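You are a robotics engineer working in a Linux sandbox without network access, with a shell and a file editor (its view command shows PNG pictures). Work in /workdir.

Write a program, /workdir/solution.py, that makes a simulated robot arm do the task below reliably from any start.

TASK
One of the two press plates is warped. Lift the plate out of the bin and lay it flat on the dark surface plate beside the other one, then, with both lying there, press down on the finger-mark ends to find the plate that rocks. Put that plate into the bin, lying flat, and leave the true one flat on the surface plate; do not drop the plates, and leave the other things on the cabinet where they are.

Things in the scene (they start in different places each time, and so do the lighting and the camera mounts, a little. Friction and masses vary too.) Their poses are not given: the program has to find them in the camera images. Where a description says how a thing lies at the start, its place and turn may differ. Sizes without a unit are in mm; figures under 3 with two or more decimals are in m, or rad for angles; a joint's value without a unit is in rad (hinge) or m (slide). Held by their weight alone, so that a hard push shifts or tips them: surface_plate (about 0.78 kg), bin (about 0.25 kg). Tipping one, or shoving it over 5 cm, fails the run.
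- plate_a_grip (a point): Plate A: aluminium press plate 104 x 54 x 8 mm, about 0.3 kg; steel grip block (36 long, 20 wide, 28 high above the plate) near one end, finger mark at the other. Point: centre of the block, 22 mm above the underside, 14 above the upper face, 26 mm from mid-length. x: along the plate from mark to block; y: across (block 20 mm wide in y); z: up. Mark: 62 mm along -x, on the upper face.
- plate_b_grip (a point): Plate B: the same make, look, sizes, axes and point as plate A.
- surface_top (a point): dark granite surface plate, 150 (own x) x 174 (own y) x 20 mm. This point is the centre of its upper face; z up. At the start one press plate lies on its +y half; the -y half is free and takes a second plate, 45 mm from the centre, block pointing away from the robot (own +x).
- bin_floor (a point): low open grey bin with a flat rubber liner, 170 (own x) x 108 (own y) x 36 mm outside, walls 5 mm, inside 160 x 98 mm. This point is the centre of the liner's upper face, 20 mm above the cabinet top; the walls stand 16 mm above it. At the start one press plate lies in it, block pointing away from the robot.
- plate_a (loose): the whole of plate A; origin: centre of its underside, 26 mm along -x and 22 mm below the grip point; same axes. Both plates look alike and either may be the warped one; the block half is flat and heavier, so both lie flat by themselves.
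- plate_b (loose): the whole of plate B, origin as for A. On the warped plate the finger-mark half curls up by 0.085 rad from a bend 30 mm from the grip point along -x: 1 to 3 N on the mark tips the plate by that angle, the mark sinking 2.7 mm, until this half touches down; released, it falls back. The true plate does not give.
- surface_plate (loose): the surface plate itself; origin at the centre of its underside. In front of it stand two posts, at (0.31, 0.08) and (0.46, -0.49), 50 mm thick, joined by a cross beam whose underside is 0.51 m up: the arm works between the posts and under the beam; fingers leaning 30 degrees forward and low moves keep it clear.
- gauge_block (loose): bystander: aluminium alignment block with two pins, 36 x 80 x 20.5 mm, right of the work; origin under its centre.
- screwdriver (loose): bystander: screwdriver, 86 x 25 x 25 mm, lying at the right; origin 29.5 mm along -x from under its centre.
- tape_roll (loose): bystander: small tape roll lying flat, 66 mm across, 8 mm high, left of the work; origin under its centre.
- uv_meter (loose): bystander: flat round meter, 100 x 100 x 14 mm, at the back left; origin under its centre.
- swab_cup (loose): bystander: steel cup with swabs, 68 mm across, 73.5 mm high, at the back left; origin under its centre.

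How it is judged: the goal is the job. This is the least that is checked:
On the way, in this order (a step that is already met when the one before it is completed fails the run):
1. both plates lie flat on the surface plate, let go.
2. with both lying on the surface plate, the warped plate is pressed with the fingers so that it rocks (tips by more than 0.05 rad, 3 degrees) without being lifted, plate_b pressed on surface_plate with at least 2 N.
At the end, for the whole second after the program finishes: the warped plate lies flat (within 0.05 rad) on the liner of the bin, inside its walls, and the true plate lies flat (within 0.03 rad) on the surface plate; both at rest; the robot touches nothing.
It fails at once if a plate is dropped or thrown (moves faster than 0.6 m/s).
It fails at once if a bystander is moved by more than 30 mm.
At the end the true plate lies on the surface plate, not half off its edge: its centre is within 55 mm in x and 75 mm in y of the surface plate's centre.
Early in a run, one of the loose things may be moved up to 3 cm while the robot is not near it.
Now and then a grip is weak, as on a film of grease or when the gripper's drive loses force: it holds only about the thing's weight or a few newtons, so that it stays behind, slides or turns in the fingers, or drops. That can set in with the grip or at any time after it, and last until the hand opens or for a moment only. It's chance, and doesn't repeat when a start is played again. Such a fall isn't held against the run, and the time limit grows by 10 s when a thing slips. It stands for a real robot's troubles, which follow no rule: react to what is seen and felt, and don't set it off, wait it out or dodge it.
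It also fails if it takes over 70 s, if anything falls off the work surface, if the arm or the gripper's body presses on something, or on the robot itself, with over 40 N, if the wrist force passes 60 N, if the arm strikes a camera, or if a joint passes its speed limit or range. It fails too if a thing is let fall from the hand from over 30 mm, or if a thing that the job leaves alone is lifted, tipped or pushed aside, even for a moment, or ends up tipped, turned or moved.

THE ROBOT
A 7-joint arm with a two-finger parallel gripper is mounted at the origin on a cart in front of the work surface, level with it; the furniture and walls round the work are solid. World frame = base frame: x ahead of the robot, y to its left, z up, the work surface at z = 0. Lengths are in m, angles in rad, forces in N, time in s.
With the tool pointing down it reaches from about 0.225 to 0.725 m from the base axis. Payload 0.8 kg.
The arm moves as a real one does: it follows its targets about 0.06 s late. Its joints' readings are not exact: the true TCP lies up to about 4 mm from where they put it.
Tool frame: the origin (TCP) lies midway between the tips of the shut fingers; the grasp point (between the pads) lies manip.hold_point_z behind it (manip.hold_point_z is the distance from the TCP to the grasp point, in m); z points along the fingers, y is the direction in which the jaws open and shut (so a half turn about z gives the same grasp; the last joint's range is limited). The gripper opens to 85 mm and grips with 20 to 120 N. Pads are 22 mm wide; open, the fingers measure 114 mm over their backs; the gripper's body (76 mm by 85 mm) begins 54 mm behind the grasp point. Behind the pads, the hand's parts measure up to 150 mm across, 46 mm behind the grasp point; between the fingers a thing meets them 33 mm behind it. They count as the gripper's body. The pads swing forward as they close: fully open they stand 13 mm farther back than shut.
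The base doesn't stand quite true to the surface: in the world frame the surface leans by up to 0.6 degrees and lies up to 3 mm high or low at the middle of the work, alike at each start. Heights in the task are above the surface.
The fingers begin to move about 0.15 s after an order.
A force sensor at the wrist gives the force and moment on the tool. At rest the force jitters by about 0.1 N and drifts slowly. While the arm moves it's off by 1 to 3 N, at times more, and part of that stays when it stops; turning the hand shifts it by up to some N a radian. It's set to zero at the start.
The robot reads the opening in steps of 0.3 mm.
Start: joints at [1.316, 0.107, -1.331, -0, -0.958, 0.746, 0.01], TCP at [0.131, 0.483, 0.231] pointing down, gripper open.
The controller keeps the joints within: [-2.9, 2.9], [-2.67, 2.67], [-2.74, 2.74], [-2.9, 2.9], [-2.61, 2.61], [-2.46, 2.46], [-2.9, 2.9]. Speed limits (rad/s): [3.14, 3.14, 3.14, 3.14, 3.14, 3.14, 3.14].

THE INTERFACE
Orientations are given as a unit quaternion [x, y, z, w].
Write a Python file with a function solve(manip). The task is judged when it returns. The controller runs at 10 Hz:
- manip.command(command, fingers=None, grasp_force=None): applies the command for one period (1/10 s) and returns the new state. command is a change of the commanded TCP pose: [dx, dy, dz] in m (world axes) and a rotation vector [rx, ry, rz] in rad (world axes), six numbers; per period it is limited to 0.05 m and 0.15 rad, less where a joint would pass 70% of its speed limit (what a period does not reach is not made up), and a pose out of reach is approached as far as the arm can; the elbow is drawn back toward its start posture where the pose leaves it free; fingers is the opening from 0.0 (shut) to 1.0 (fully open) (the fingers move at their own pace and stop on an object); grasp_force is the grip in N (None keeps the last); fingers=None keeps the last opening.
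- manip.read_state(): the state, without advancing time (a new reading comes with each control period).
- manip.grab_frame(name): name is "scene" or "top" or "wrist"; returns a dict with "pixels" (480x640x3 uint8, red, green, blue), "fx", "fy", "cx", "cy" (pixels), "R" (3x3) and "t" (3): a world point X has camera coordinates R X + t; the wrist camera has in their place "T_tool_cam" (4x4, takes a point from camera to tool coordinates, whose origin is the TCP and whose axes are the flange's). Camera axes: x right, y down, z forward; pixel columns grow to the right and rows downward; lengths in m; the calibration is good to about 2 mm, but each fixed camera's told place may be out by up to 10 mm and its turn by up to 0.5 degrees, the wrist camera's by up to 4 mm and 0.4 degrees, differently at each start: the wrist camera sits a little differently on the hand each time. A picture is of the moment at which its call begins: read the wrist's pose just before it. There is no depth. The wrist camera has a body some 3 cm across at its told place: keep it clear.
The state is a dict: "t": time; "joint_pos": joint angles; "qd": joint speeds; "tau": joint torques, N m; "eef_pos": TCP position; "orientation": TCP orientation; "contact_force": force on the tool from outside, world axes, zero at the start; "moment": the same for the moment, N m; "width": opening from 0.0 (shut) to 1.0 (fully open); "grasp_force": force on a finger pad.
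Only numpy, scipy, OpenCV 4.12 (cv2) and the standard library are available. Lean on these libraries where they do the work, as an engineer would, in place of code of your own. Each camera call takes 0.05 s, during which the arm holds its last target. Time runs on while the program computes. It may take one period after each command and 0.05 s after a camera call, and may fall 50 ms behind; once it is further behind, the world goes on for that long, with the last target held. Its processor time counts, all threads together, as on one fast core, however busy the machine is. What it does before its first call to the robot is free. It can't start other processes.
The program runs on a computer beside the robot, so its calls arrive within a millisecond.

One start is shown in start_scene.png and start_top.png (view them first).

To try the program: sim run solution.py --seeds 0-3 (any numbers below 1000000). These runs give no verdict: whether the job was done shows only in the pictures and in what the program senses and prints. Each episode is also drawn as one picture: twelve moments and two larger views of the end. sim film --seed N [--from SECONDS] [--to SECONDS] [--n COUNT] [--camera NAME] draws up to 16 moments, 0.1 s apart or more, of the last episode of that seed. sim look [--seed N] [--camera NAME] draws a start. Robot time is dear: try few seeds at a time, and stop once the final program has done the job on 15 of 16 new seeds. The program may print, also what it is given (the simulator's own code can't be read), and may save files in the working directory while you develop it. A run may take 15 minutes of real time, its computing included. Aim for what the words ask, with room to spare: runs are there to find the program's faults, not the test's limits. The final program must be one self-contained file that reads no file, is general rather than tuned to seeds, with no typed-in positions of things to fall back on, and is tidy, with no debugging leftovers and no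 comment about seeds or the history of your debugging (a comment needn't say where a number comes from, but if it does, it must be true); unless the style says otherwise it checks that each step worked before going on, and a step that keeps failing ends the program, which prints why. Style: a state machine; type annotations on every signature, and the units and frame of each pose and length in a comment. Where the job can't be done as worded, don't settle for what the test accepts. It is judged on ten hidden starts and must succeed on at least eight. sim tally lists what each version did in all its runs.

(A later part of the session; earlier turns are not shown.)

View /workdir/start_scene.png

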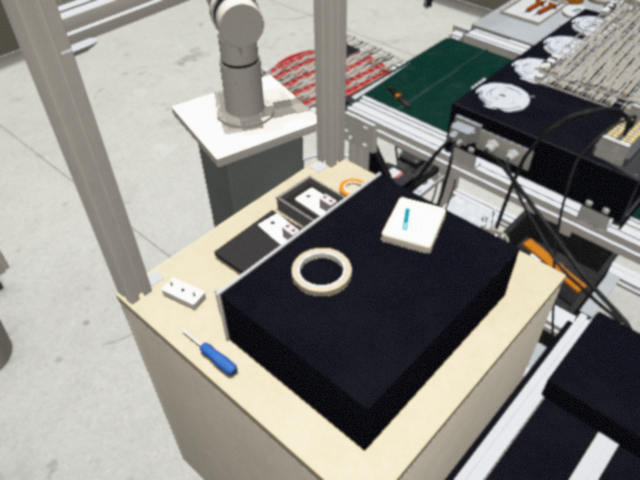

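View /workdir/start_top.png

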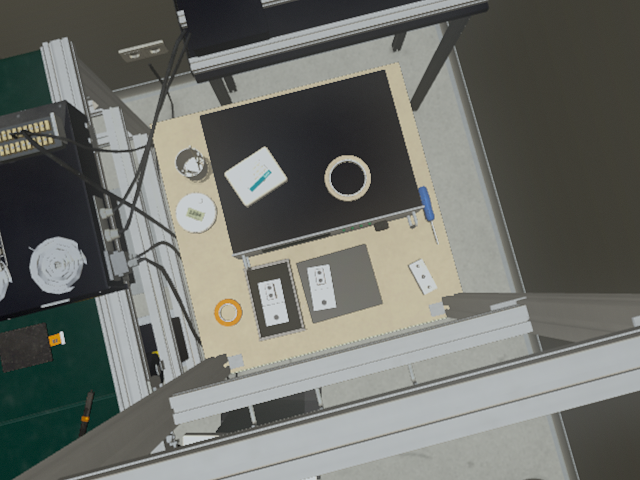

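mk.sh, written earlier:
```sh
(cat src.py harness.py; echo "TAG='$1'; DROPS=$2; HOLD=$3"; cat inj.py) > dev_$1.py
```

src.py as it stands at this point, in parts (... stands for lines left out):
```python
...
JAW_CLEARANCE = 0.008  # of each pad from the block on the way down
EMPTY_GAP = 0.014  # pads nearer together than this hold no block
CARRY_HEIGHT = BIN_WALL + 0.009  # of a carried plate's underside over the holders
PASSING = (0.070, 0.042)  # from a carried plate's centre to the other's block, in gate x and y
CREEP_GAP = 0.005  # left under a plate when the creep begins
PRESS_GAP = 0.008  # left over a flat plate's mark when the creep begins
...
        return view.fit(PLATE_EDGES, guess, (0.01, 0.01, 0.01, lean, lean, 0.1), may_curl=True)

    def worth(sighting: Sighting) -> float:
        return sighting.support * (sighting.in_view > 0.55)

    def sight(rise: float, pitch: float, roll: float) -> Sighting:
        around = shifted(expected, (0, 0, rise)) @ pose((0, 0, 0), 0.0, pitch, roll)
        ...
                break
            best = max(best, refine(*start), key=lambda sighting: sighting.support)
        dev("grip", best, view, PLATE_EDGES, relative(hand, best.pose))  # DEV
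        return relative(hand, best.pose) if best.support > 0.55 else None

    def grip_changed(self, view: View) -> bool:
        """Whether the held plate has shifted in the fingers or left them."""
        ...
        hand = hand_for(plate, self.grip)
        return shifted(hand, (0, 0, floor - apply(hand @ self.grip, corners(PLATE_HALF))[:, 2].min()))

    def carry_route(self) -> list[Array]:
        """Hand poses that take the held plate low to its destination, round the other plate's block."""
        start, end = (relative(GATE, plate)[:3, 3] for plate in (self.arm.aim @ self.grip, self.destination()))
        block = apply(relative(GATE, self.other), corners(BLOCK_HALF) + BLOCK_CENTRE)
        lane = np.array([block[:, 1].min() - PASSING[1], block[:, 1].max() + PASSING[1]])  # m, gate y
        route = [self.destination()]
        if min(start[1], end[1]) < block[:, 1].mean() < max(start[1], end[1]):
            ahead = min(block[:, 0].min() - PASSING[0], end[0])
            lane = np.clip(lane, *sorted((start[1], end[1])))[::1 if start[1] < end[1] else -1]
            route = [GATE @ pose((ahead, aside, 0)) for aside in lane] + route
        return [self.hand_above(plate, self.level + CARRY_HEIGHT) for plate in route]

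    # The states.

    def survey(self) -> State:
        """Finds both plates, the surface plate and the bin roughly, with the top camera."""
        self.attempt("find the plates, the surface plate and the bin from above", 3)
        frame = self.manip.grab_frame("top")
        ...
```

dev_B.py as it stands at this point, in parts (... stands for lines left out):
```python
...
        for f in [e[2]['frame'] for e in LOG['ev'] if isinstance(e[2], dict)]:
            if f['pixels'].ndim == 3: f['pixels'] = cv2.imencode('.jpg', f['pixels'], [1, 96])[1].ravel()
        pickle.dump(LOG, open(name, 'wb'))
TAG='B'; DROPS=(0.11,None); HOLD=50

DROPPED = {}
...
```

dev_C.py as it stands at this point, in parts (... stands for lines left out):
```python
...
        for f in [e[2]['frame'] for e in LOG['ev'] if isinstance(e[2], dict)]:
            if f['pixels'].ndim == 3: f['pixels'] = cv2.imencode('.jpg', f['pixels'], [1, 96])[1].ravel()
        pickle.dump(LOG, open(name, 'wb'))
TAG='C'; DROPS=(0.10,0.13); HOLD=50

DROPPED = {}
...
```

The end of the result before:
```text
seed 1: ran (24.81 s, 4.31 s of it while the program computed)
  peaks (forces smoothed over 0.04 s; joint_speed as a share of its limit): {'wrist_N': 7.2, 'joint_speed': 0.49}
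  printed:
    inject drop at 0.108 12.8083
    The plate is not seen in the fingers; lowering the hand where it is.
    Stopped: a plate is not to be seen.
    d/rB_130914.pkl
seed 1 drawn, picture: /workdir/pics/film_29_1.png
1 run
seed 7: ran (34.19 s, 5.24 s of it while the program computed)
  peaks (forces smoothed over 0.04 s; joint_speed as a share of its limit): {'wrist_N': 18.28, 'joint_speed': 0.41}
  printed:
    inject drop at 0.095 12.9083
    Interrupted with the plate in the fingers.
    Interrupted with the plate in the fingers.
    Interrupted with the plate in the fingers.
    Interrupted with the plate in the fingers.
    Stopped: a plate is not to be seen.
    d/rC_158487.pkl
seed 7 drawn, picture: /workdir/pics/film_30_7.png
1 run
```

```bash
cd /workdir; python3 show.py d/rB_130914.pkl | tail -22; cp d/a.png d/b.png;  python3 show.py d/rC_158487.pkl | tail -42
```

View /workdir/d/b.png

View /workdir/d/a.png

```text
0.11 ENTER 1
4.91 mount [[-0.7 -2.7  0.4] [-0.6 -2.7  0.3] [ 2.5 -0.8  1.9] [-0.7 -2.7  0.4]]
4.91 INSPECT 1
   6.16 find     p=[ 483.8 -185.3   13.9] ypr=[182.9   3.1  -0.5] sup=0.94 view=0.97 curl=0.125
   6.16 surface  p=[ 502.5 -228.3   13.8] ypr=[306.5   0.    0. ] sup=0.96 view=0.91 curl=0.000
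   7.41 find     p=[469.  -54.5  15.5] ypr=[279.7   1.2  -2. ] sup=0.93 view=0.95 curl=-0.023
   7.41 bin      p=[463.4 -53.8  16.6] ypr=[242.5   0.    0. ] sup=0.72 view=0.65 curl=0.000
7.41 GRASP 1
   9.96 grip     p=[469.5 -54.1  15.2] ypr=[284.   -2.7  -1.8] sup=1.00 view=0.47 curl=0.000 rel=[-23.6   0.2 -15.3] [ 3.5 -3.  -2.7] grip=[-24.1   0.  -15. ]
9.96 LIFT 1
11.01 CARRY 1
   13.32 grip     p=[ 422.5 -207.2   21.3] ypr=[302.7 -86.3 -16.7] sup=0.66 view=0.37 curl=0.000 rel=[-27.5  -0.5 -35.8] [ 47.6 -83.6 -18.4] grip=[-23.6   0.2 -15.3]
13.32 RECOVER 1
   13.68 grip     p=[ 438.8 -209.3   22.6] ypr=[ 208.2 -401.7  176. ] sup=0.22 view=0.43 curl=0.000 rel=[-11.6   1.5 -34. ] [ -43.3 -399.9  173.2] grip=[-23.6   0.2 -15.3]
13.68 SET_DOWN 1
15.78 RELEASE 1
16.68 LOOK 1
   18.01 find     p=[ 461.5 -185.    15.5] ypr=[20.1  2.8 -4. ] sup=0.44 view=1.00 curl=0.090
   19.40 find     p=[ 460.7 -185.2   15.8] ypr=[25.3 51.7 -1.9] sup=0.42 view=1.00 curl=-0.003
   21.11 find     p=[ 505.5 -181.2   11.3] ypr=[ 25.2   9.  422.9] sup=0.48 view=0.60 curl=0.009
   23.41 find     p=[ 477.2 -142.    16.8] ypr=[253.5  47.6 361.6] sup=0.43 view=0.63 curl=-0.051
clear [113.3  99.2  48.2] [2.6083, 11.1083, 2.7083]
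0.00 SURVEY 1
0.11 ENTER 1
5.11 mount [[ 0.9 -1.1  0.2] [ 0.9 -1.1 -0.5] [ 0.9 -1.1 -0.2] [ 0.9 -1.1 -0.4]]
5.11 INSPECT 1
   6.36 find     p=[ 514.1 -202.3   14.4] ypr=[180.5   5.   -6. ] sup=0.92 view=0.98 curl=-0.022
   6.36 surface  p=[ 523.6 -244.1   13.4] ypr=[221.8   0.    0. ] sup=1.00 view=0.68 curl=0.000
   7.81 find     p=[462.9 -67.5  13.5] ypr=[369.3   3.9  -4.4] sup=0.92 view=1.00 curl=0.113
   7.81 bin      p=[462.4 -67.7  15.7] ypr=[292.7   0.    0. ] sup=0.76 view=0.62 curl=0.000
7.81 GRASP 1
   10.36 grip     p=[462.8 -67.4  15. ] ypr=[371.4   3.7  -5.8] sup=0.93 view=0.47 curl=0.000 rel=[-24.4   0.2 -13.6] [ 1.2  3.9 -5.8] grip=[-24.2   0.  -15.1]
10.36 LIFT 1
11.41 CARRY 1
   13.43 grip     p=[ 455.3 -197.6   21.1] ypr=[ 202.9 -331.3  -23.1] sup=0.72 view=0.37 curl=0.000 rel=[-18.6   2.3 -33.1] [ -52.3 -325.9  -29.7] grip=[-24.4   0.2 -13.6]
13.43 RECOVER 1
   13.77 grip     p=[ 452.3 -204.    39.3] ypr=[ 179.8 -361.9  130.6] sup=0.66 view=0.34 curl=0.000 rel=[-22.9   5.5 -14.6] [ -73.1 -356.1  125.3] grip=[-24.4   0.2 -13.6]
13.77 CARRY 1
   14.02 grip     p=[ 455.7 -200.6   28.6] ypr=[ 157.6 -444.9  194.8] sup=0.83 view=0.34 curl=0.000 rel=[-17.    5.8 -24.9] [ -94.  -443.3  186. ] grip=[-22.9   5.5 -14.6]
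14.02 RECOVER 1
   14.37 grip     p=[ 454.7 -201.5   32.2] ypr=[ 165.6 -427.3  166.6] sup=0.79 view=0.34 curl=0.000 rel=[-18.4   4.8 -24.2] [ -87.2 -425.1  158.1] grip=[-22.9   5.5 -14.6]
14.37 CARRY 1
   14.52 grip     p=[ 455.2 -200.7   30.4] ypr=[ 158.3 -435.4  193.5] sup=0.83 view=0.34 curl=0.000 rel=[-17.5   5.5 -27.5] [ -93.4 -434.4  183.9] grip=[-18.4   4.8 -24.2]
14.52 RECOVER 1
   14.67 grip     p=[ 455.3 -201.    31.5] ypr=[ 156.4 -432.4  193.3] sup=0.83 view=0.34 curl=0.000 rel=[-18.6   7.  -30.8] [ -96.8 -428.3  187.7] grip=[-18.4   4.8 -24.2]
14.67 CARRY 1
   15.06 grip     p=[ 455.5 -200.3   31.2] ypr=[ 152.9 -437.3  211.2] sup=0.83 view=0.34 curl=0.000 rel=[-17.    6.1 -37.9] [ -98.2 -436.5  201.8] grip=[-18.6   7.  -30.8]
15.06 RECOVER 1
   15.31 grip     p=[ 455.  -200.6   34.1] ypr=[ 154.3 -425.4  196.7] sup=0.82 view=0.33 curl=0.000 rel=[-18.5   5.3 -41.7] [-100.3 -423.1  187.9] grip=[-18.6   7.  -30.8]
15.31 SET_DOWN 1
22.81 RELEASE 1
24.01 LOOK 1
   25.24 find     p=[ 486.2 -193.7   13.4] ypr=[ 33.2   1.9 -11.4] sup=0.47 view=1.00 curl=-0.058
   26.23 find     p=[ 504.1 -193.3   13.4] ypr=[30.7  5.7 -7.2] sup=0.91 view=1.00 curl=-0.023
   26.23 surface  p=[ 525.3 -243.5   13.8] ypr=[221.1   0.    0. ] sup=0.80 view=0.71 curl=0.000
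26.23 LOOK 0
   27.64 find     p=[ 555.7 -189.7   13.1] ypr=[ -55.3  -96.6 -415.2] sup=0.49 view=1.00 curl=0.302
   29.02 find     p=[ 562.4 -188.9    2.9] ypr=[ -86.6 -140.8 -438.4] sup=0.45 view=1.00 curl=0.045
   30.84 find     p=[ 545.6 -198.5   40.3] ypr=[-116.6  211.6 -320.6] sup=0.42 view=0.88 curl=-0.196
   32.79 find     p=[ 547.2 -195.4   32.7] ypr=[ -69.8  159.3 -292.6] sup=0.46 view=0.88 curl=0.059
clear [113.3 108.   48.2] [2.6083, 11.3583, 2.7083]
```

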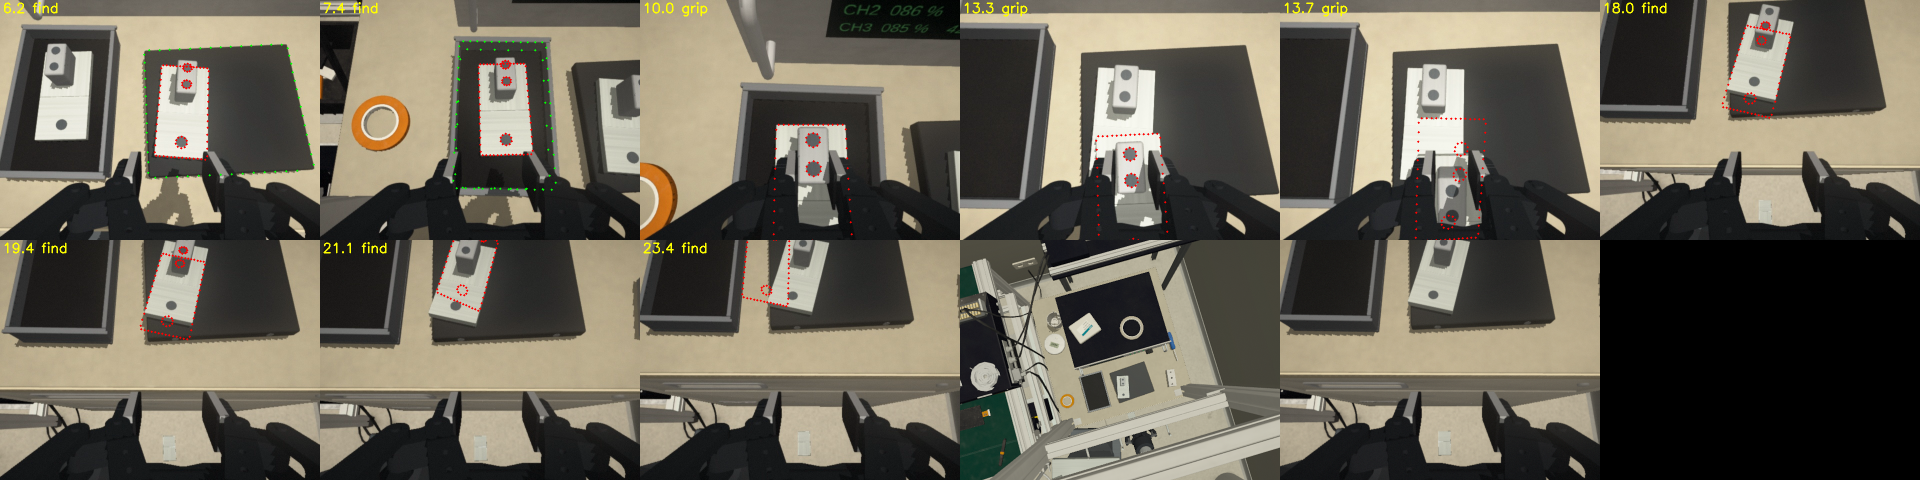

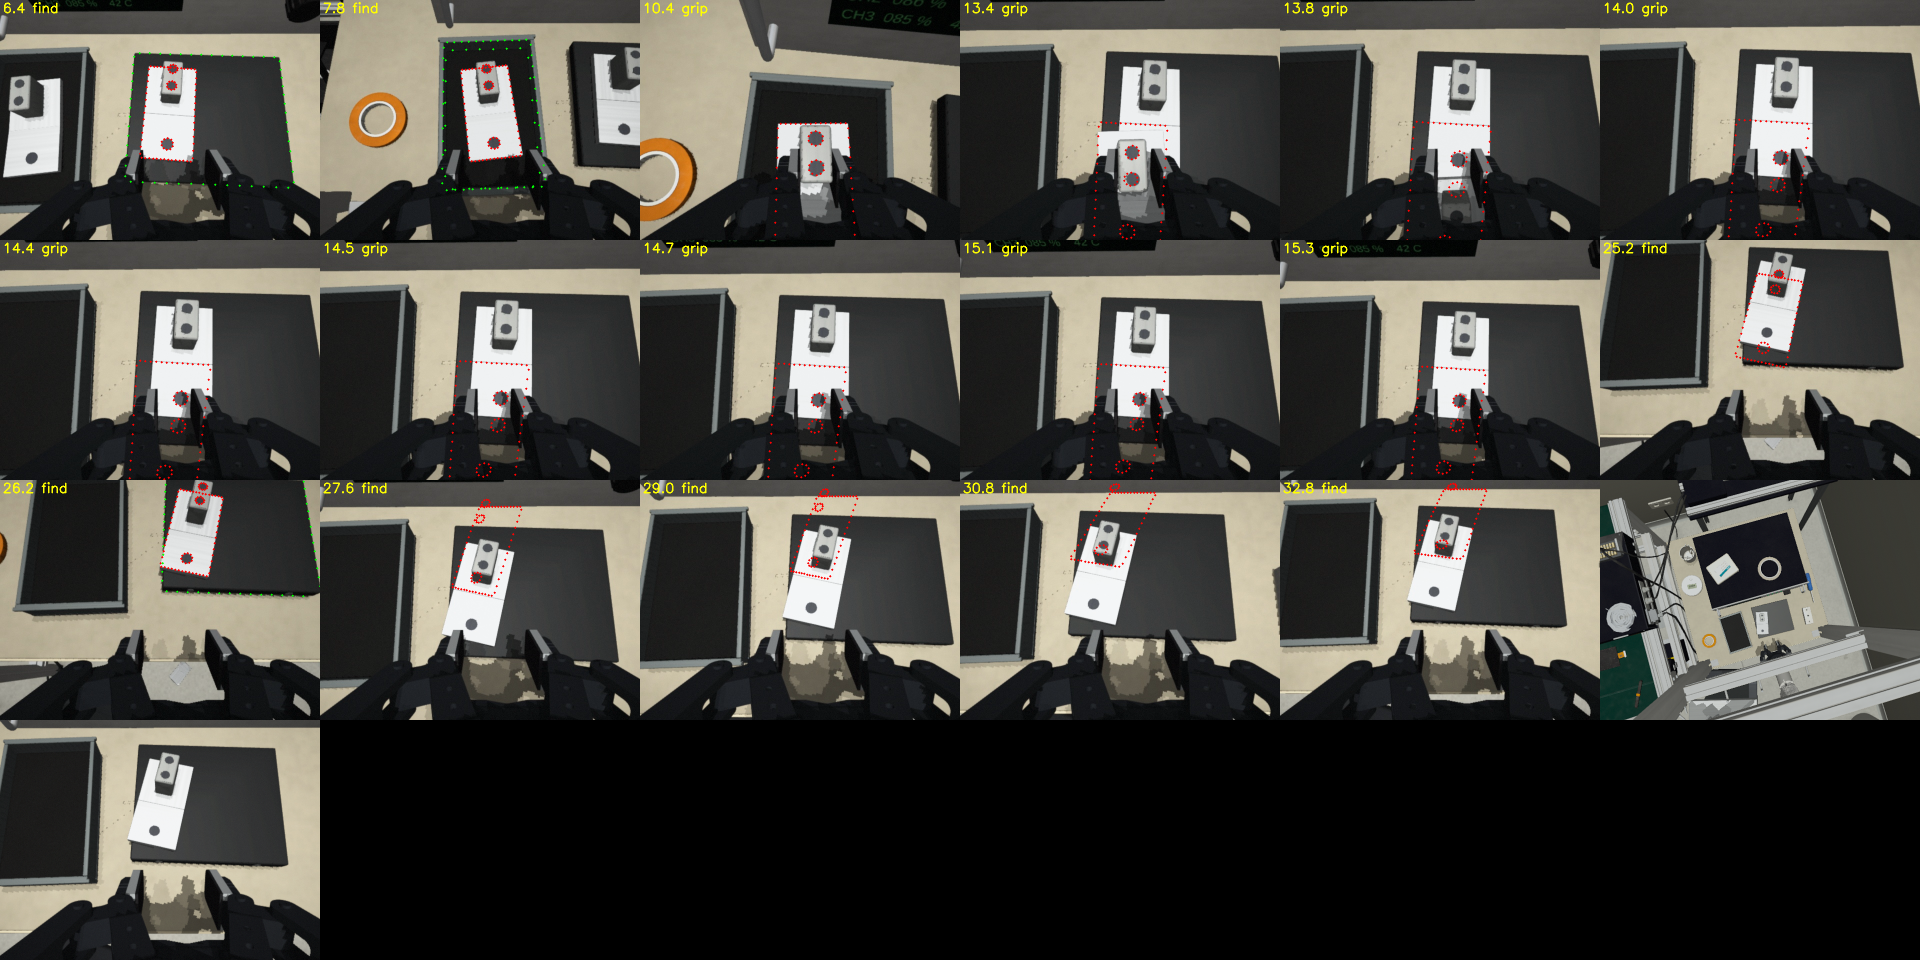

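```bash
cd /workdir; python3 - <<'E'
s=open('src.py').read()
def rep(a,b):
    global s
    assert s.count(a)==1,(a,s.count(a));s=s.replace(a,b)
def between(a,b,new):
    global s
    i=s.index(a);j=s.index(b,i);s=s[:i]+new+s[j:]
between("    def carry_route(","    # The states.",'''    def carry_route(self) -> list[Array]:
        """Hand poses that take the held plate low to its destination.

        If the other plate is in the way they pass close in front of its block: there a plate that
        falls still lands with its mass over support, and does not tip toward the cabinet's edge.
        """
        route = [self.destination()]
        start, end = (relative(self.other, plate)[1, 3] for plate in (self.arm.aim @ self.grip, route[0]))
        ahead = BLOCK_CENTRE[0] - BLOCK_HALF[0] - PASSING_GAP - PLATE_HALF[0]  # m, the other plate's frame
        abreast = np.copysign(BLOCK_HALF[1] + PASSING_GAP + PLATE_HALF[1], end)
        if start / abreast < 1:
            sides = (np.clip(start, -abs(abreast), abs(abreast)), abreast)
            route = [self.other @ pose((ahead, aside, 0)) for aside in sides] + route
        return [self.hand_above(plate, self.level + CARRY_HEIGHT) for plate in route]

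''')
between("PASSING = (","CREEP_GAP","PASSING_GAP = 0.006  # between a carried plate and the other plate's block\n")
rep('''        return relative(hand, best.pose) if best.support > 0.55 else None
''','''        screws = view.fit(SCREW_EDGES, best.pose, (0.001, 0.001, 0.001, 0, 0, 0), (3,))
        credible = best.support > 0.5 and screws.support * screws.in_view > 0.55
        return relative(hand, best.pose) if credible else None
''')
rep('''        return sighting.support * (sighting.in_view > 0.55)
''','''        distinct = np.linalg.norm((sighting.pose - other)[:2, 3]) > PLATE_HALF[1]
        return sighting.support * (distinct and sighting.in_view > 0.55)
''')
open('src.py','w').write(s)
E
sh mk.sh B "(0.11,None)" 50; sh mk.sh C "(0.10,0.13)" 50;  sim run dev_B.py --seeds 1; sim run dev_C.py --seeds 7;  python3 show.py d/rB_130914.pkl | tail -n +11|cut -c1-170; cp d/a.png d/b.png;  python3 show.py d/rC_158487.pkl | tail -n +11|cut -c1-170
```

View /workdir/d/b.png

View /workdir/d/a.png

```text
seed 1: ran (53.87 s, 1.17 s of it while the program computed)
  peaks (forces smoothed over 0.04 s; joint_speed as a share of its limit): {'wrist_N': 18.79, 'joint_speed': 0.49}
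  printed:
    inject drop at 0.106 12.6833
    Interrupted with the plate in the fingers.
    Interrupted with the plate in the fingers.
    Pressed, the plate from the surface plate tips by 0.085 rad.
    Pressed, the plate from the bin tips by 0.002 rad.
    The plate that came from the surface plate is the warped one.
    Done: the warped plate lies in the bin and the true one on the surface plate.
    d/rB_130914.pkl
seed 1 drawn, picture: /workdir/pics/film_31_1.png
1 run
seed 7: stopped at 70.00 s: out of time (70.0 s, 5.8 s of it while the program computed)
  peaks (forces smoothed over 0.04 s; joint_speed as a share of its limit): {'wrist_N': 17.51, 'joint_speed': 0.43}
  printed:
    Interrupted with the plate in the fingers.
    inject drop at 0.1 13.3
    Interrupted with the plate in the fingers.
    Interrupted with the plate in the fingers.
    Interrupted with the plate in the fingers.
    Interrupted with the plate in the fingers.
    Interrupted with the plate in the fingers.
    Pressed, the plate from the surface plate tips by -0.001 rad.
    Pressed, the plate from the bin tips by 0.083 rad.
    The plate that came from the bin is the warped one.
    inject drop at 0.138 47.3583
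    The plate is not seen in the fingers; lowering the hand where it is.
    d/rC_158487.pkl
seed 7 drawn, picture: /workdir/pics/film_32_7.png
1 run
9.98 LIFT 1
11.03 CARRY 1
   13.19 grip     p=[ 440.9 -199.9   19.1] ypr=[ 214.6 -219.6  -31.3] sup=0.67 view=0.38 curl=0.000 rel=[-20.4  -0.1 -38.1] [  34.5 -216.3  -31.8] grip=[-23.6   0.2 -15.3
13.19 RECOVER 1
   13.57 grip     p=[ 442.5 -207.6   18. ] ypr=[ 183.3 -246.7   18.8] sup=0.58 view=0.38 curl=0.000 rel=[-19.5  -0.3 -38.6] [   5.7 -244.8   16.4] grip=[-23.6   0.2 -15.3
13.57 CARRY 1
   14.08 grip     p=[ 431.6 -207.5   22.3] ypr=[191.1  -5.5  -2.4] sup=0.69 view=0.41 curl=0.000 rel=[-26.9  -1.8 -38.7] [ 11.6 -10.1 -10.8] grip=[-19.5  -0.3 -38.6]
14.08 RECOVER 1
   14.45 grip     p=[ 442.7 -204.3   19. ] ypr=[ 207.1 -303.6   26.4] sup=0.67 view=0.38 curl=0.000 rel=[-17.8   1.1 -50.7] [  27.  -303.5   22.7] grip=[-19.5  -0.3 -38.6
14.45 SET_DOWN 1
19.75 RELEASE 1
20.75 LOOK 1
   21.60 find     p=[ 430.9 -205.4   21.7] ypr=[282.    3.4  -1.9] sup=0.84 view=0.97 curl=-0.056
   21.60 surface  p=[ 501.6 -228.1   14.2] ypr=[305.3   0.    0. ] sup=0.73 view=1.00 curl=0.000
21.60 GRASP 1
   24.07 grip     p=[ 428.3 -205.8   25.6] ypr=[279.   81.9  -4. ] sup=0.74 view=0.45 curl=0.000 rel=[-26.7   0.4 -11. ] [-3.4 81.4 -4.4] grip=[-24.    0.  -14.9]
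24.07 LIFT 1
24.97 CARRY 1
   26.77 surface  p=[ 503.  -227.3   13.4] ypr=[308.   0.   0.] sup=1.00 view=0.43 curl=0.000
26.77 SET_DOWN 1
28.37 RELEASE 1
29.37 LOOK 1
   30.32 find     p=[ 518.6 -274.9   14.5] ypr=[288.1   4.9  -2.2] sup=0.94 view=1.00 curl=-0.023
   30.32 surface  p=[ 503.3 -227.9   13.1] ypr=[307.2   0.    0. ] sup=0.98 view=0.84 curl=0.000
30.32 LOOK 0
   31.37 find     p=[ 483.7 -184.8   13.6] ypr=[201.5   3.7  -2.9] sup=0.93 view=0.99 curl=0.112
   31.37 surface  p=[ 502.5 -228.1   13.9] ypr=[306.4   0.    0. ] sup=0.85 view=0.86 curl=0.000
31.37 PRESS 0
   32.92 press    p=[ 483.3 -184.4   14.9] ypr=[203.1   4.   -0.6] sup=0.89 view=0.64 curl=0.029
   34.47 press    p=[ 485.6 -184.3   15.2] ypr=[215.8 -81.2  -1. ] sup=0.89 view=0.65 curl=0.042
35.77 PRESS 1
   37.52 press    p=[ 519.  -274.4   14.5] ypr=[289.1   6.4  -0.7] sup=0.87 view=0.64 curl=-0.009
   39.27 press    p=[ 520.3 -274.7   14.5] ypr=[309.4   4.9  -0.3] sup=0.89 view=0.65 curl=-0.008
40.67 LOOK 0
   41.72 find     p=[ 483.1 -185.2   13.6] ypr=[177.5   2.4  -1.5] sup=0.93 view=0.98 curl=0.113
   41.72 surface  p=[ 502.5 -228.1   13.9] ypr=[306.8   0.    0. ] sup=0.89 view=0.84 curl=0.000
41.72 GRASP 0
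   44.07 grip     p=[ 483.4 -185.    14.8] ypr=[179.7  -3.4   0.5] sup=1.00 view=0.47 curl=0.000 rel=[-23.9   0.3 -13.8] [ 1.8 -3.6  0. ] grip=[-24.2   0.  -15. ]
44.07 LIFT 0
45.12 CARRY 0
   47.07 bin      p=[470.8 -51.6  16.3] ypr=[245.5   0.    0. ] sup=0.85 view=0.46 curl=0.000
47.07 SET_DOWN 0
48.67 RELEASE 0
49.67 LOOK 0
   50.52 find     p=[465.4 -54.7  14.1] ypr=[239.5   2.6  -2.5] sup=0.93 view=0.99 curl=0.105
   50.52 bin      p=[465.  -54.2  16. ] ypr=[241.3   0.    0. ] sup=0.79 view=0.67 curl=0.000
50.52 LOOK 1
   52.47 find     p=[ 519.3 -275.2   14.7] ypr=[301.4   5.2  -0.6] sup=0.94 view=1.00 curl=-0.021
   52.47 surface  p=[ 503.2 -227.9   13.2] ypr=[306.3   0.    0. ] sup=1.00 view=0.73 curl=0.000
clear [113.3  99.2  48.2] [2.6333, 11.1333, 2.7333]
10.37 LIFT 1
11.42 CARRY 1
   12.97 grip     p=[ 456.6 -164.9   45. ] ypr=[190.9  18.4 -34.4] sup=0.70 view=0.47 curl=0.000 rel=[-25.8  -0.6  -7.9] [ -1.6  21.7 -43.8] grip=[-24.4   0.2 -13.6]
12.97 RECOVER 1
   13.30 grip     p=[ 458.6 -173.4   39.4] ypr=[182.    1.6  -6.5] sup=0.80 view=0.47 curl=0.000 rel=[-24.4  -0.  -13.8] [  2.3   6.2 -12.7] grip=[-24.4   0.2 -13.6]
13.30 CARRY 1
   13.81 grip     p=[ 465.9 -180.7   18.8] ypr=[ 162.8 -223.2 -119.9] sup=0.60 view=0.41 curl=0.000 rel=[-19.3  -4.3 -35.8] [ -18.  -216.  -136.7] grip=[-24.4  -0.  -13.8
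13.81 RECOVER 1
   14.18 grip     p=[ 465.7 -188.9   19.1] ypr=[ 229.  -163.4  -30.7] sup=0.58 view=0.42 curl=0.000 rel=[-20.9  -2.8 -35.2] [  53.3 -153.8  -40.6] grip=[-24.4  -0.  -13.8
14.18 CARRY 1
   14.53 grip     p=[ 459.6 -189.3   21.6] ypr=[222.2   1.8 -59.4] sup=0.76 view=0.43 curl=0.000 rel=[-25.5  -4.  -32. ] [ 44.1   7.8 -73.3] grip=[-20.9  -2.8 -35.2]
14.53 RECOVER 1
   14.76 grip     p=[ 459.5 -188.7   21.6] ypr=[ 213.4   -1.7 -120.9] sup=0.86 view=0.43 curl=0.000 rel=[-25.2  -4.3 -34.6] [  33.7    3.3 -135.9] grip=[-20.9  -2.8 -35.2
14.76 CARRY 1
   15.28 grip     p=[ 459.7 -189.3   21.8] ypr=[217.4  -1.8 -15.9] sup=0.70 view=0.43 curl=0.000 rel=[-25.1  -4.2 -43.3] [ 39.3   3.3 -30. ] grip=[-25.2  -4.3 -34.6]
15.28 RECOVER 1
   15.64 grip     p=[ 459.3 -189.5   23.7] ypr=[214.4   4.5 -22.6] sup=0.68 view=0.40 curl=0.000 rel=[-26.8  -4.3 -48.7] [ 33.7  12.  -34.6] grip=[-25.2  -4.3 -34.6]
15.64 CARRY 1
   15.97 grip     p=[ 459.4 -189.4   23.1] ypr=[213.    3.5 -17. ] sup=0.72 view=0.42 curl=0.000 rel=[-25.8  -4.6 -48.6] [ 35.    9.1 -31.2] grip=[-26.8  -4.3 -48.7]
   16.34 grip     p=[ 454.9 -189.4   28.2] ypr=[200.8 128.9  -4.7] sup=0.75 view=0.42 curl=0.000 rel=[-28.3  -5.5 -47.9] [ 19.4 130.1 -23.4] grip=[-26.8  -4.3 -48.7]
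16.34 RECOVER 1
   16.69 grip     p=[ 459.4 -189.8   23.8] ypr=[216.7   2.  -26.6] sup=0.73 view=0.38 curl=0.000 rel=[-26.9  -4.3 -61.8] [ 37.    9.9 -38.2] grip=[-26.8  -4.3 -48.7]
16.69 SET_DOWN 1
19.89 RELEASE 1
20.59 LOOK 1
   22.13 find     p=[ 458.7 -201.3   20.5] ypr=[277.6   8.3   2.9] sup=0.80 view=0.97 curl=-0.082
   22.13 surface  p=[ 523.5 -244.2   13.2] ypr=[221.5   0.    0. ] sup=0.73 view=1.00 curl=0.000
22.13 GRASP 1
   24.61 grip     p=[ 456.4 -202.3   23.8] ypr=[282.9  70.6 -10.1] sup=0.56 view=0.45 curl=0.000 rel=[-26.8   0.  -11.9] [ 5.6 70.8 -9.6] grip=[-24.2   0.  -15.2]
24.61 LIFT 1
25.51 CARRY 1
   27.16 grip     p=[ 525.8 -282.3   37.3] ypr=[212.  -65.4   9.2] sup=0.82 view=0.47 curl=0.000 rel=[-24.4   0.3 -13.2] [ 1.8  3.  -5. ] grip=[-26.8   0.  -11.9]
27.16 RECOVER 1
   27.31 grip     p=[ 531.4 -285.8   37.5] ypr=[214.  -65.6   6. ] sup=0.82 view=0.47 curl=0.000 rel=[-24.4   0.2 -13.3] [ 2.2  4.4 -4.7] grip=[-26.8   0.  -11.9]
27.31 SET_DOWN 1
29.81 RELEASE 1
30.81 LOOK 1
   31.66 find     p=[ 531.7 -294.2   12.9] ypr=[142.1   4.3  -6.8] sup=0.91 view=1.00 curl=0.103
   31.66 surface  p=[ 524.2 -243.7   12.3] ypr=[221.1   0.    0. ] sup=1.00 view=0.86 curl=0.000
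31.66 LOOK 0
   32.71 find     p=[ 514.4 -202.7   14.4] ypr=[220.3   6.1  -5.1] sup=0.90 view=0.98 curl=-0.018
   32.71 surface  p=[ 523.6 -244.1   13.4] ypr=[221.2   0.    0. ] sup=0.98 view=0.75 curl=0.000
32.71 PRESS 0
   34.16 press    p=[ 514.9 -202.    14.2] ypr=[220.1   3.6  -3.2] sup=0.82 view=0.64 curl=-0.006
   35.91 press    p=[ 516.9 -202.4   14.2] ypr=[240.1   4.4  -3. ] sup=0.84 view=0.65 curl=-0.011
37.31 PRESS 1
   39.06 press    p=[ 531.5 -293.4   14.2] ypr=[143.5   4.9  -3.2] sup=0.84 view=0.64 curl=0.026
   40.51 press    p=[ 533.4 -293.5   14.8] ypr=[157.6 -78.4  -4.3] sup=0.78 view=0.64 curl=0.024
41.71 LOOK 1
   42.46 find     p=[ 531.4 -294.3   12.8] ypr=[108.7   2.7  -6. ] sup=0.90 view=0.98 curl=0.108
   42.46 surface  p=[ 524.2 -243.7   12.3] ypr=[220.9   0.    0. ] sup=1.00 view=0.89 curl=0.000
42.46 GRASP 1
   44.81 grip     p=[ 531.5 -294.2   14.7] ypr=[110.9   1.6  -4.5] sup=0.88 view=0.47 curl=0.000 rel=[-24.2   0.3 -13.2] [ 1.6  1.8 -4.3] grip=[-24.2   0.  -15.2]
44.81 LIFT 1
45.86 CARRY 1
   47.87 grip     p=[ 460.2 -185.5   22.1] ypr=[205.5  -6.9 -96.1] sup=0.76 view=0.44 curl=0.000 rel=[-23.9  -1.6 -31. ] [ -11.8   -3.5 -100.4] grip=[-24.2   0.3 -13.2]
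47.87 RECOVER 1
   48.23 grip     p=[ 457.2 -176.6   20.7] ypr=[274.8  62.  -53.8] sup=0.53 view=0.44 curl=0.000 rel=[-25.5  -1.1 -32.9] [ 54.3  66.4 -58.6] grip=[-24.2   0.3 -13.2]
48.23 SET_DOWN 1
49.13 RELEASE 1
49.93 LOOK 1
   51.17 find     p=[ 454.5 -153.2    5. ] ypr=[ 302.9   20.2 -458.1] sup=0.84 view=0.90 curl=0.096
   51.17 bin      p=[462.4 -65.   13.7] ypr=[281.6   0.    0. ] sup=0.82 view=1.00 curl=0.000
51.17 GRASP 1
   53.60 grip     p=[ 461.  -156.9   12.2] ypr=[ 363.8   -3.5 -556.9] sup=0.93 view=0.48 curl=0.000 rel=[-19.1 -10.6 -17.9] [  59.4  -18.1 -256.6] grip=[-24.3   0.  -23.4
53.60 RELEASE 1
54.50 LOOK 1
   56.18 find     p=[ 457.2 -151.9    4.1] ypr=[ 262.1   -7.9 -421.9] sup=0.76 view=0.98 curl=-0.255
   56.18 bin      p=[462.9 -65.1  14.1] ypr=[252.2   0.    0. ] sup=0.87 view=0.96 curl=0.000
56.18 GRASP 1
57.88 RELEASE 1
58.68 LOOK 1
   59.93 find     p=[ 465.6 -159.2    7.9] ypr=[ 371.9   19.4 -576.6] sup=0.81 view=1.00 curl=0.100
   59.93 bin      p=[474.3 -68.   14. ] ypr=[356.8   0.    0. ] sup=0.90 view=1.00 curl=0.000
59.93 GRASP 1
   62.59 grip     p=[ 466.8 -162.8   17.7] ypr=[ 365.1   62.7 -738.1] sup=0.71 view=0.49 curl=0.000 rel=[-25.1 -15.1 -13.1] [  11.5   62.2 -439.1] grip=[-25.    0.  -22.1
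62.59 RELEASE 1
63.49 LOOK 1
   65.04 find     p=[ 467.4 -160.2    7.9] ypr=[ 370.9    4.3 -585.4] sup=0.76 view=1.00 curl=-0.332
   65.04 bin      p=[476.1 -70.4  14.1] ypr=[343.   0.   0.] sup=0.86 view=1.00 curl=0.000
65.04 GRASP 1
   67.69 grip     p=[ 465.4 -159.1   12.7] ypr=[ 336.    67.6 -579.9] sup=0.72 view=0.45 curl=0.000 rel=[-25.9  -9.  -16.6] [ -14.3   74.7 -281.7] grip=[-24.5   0.  -22.5
67.69 RELEASE 1
68.59 LOOK 1
clear [113.3 105.8  48.2] [2.6167, 45.8083, 2.7167]
```

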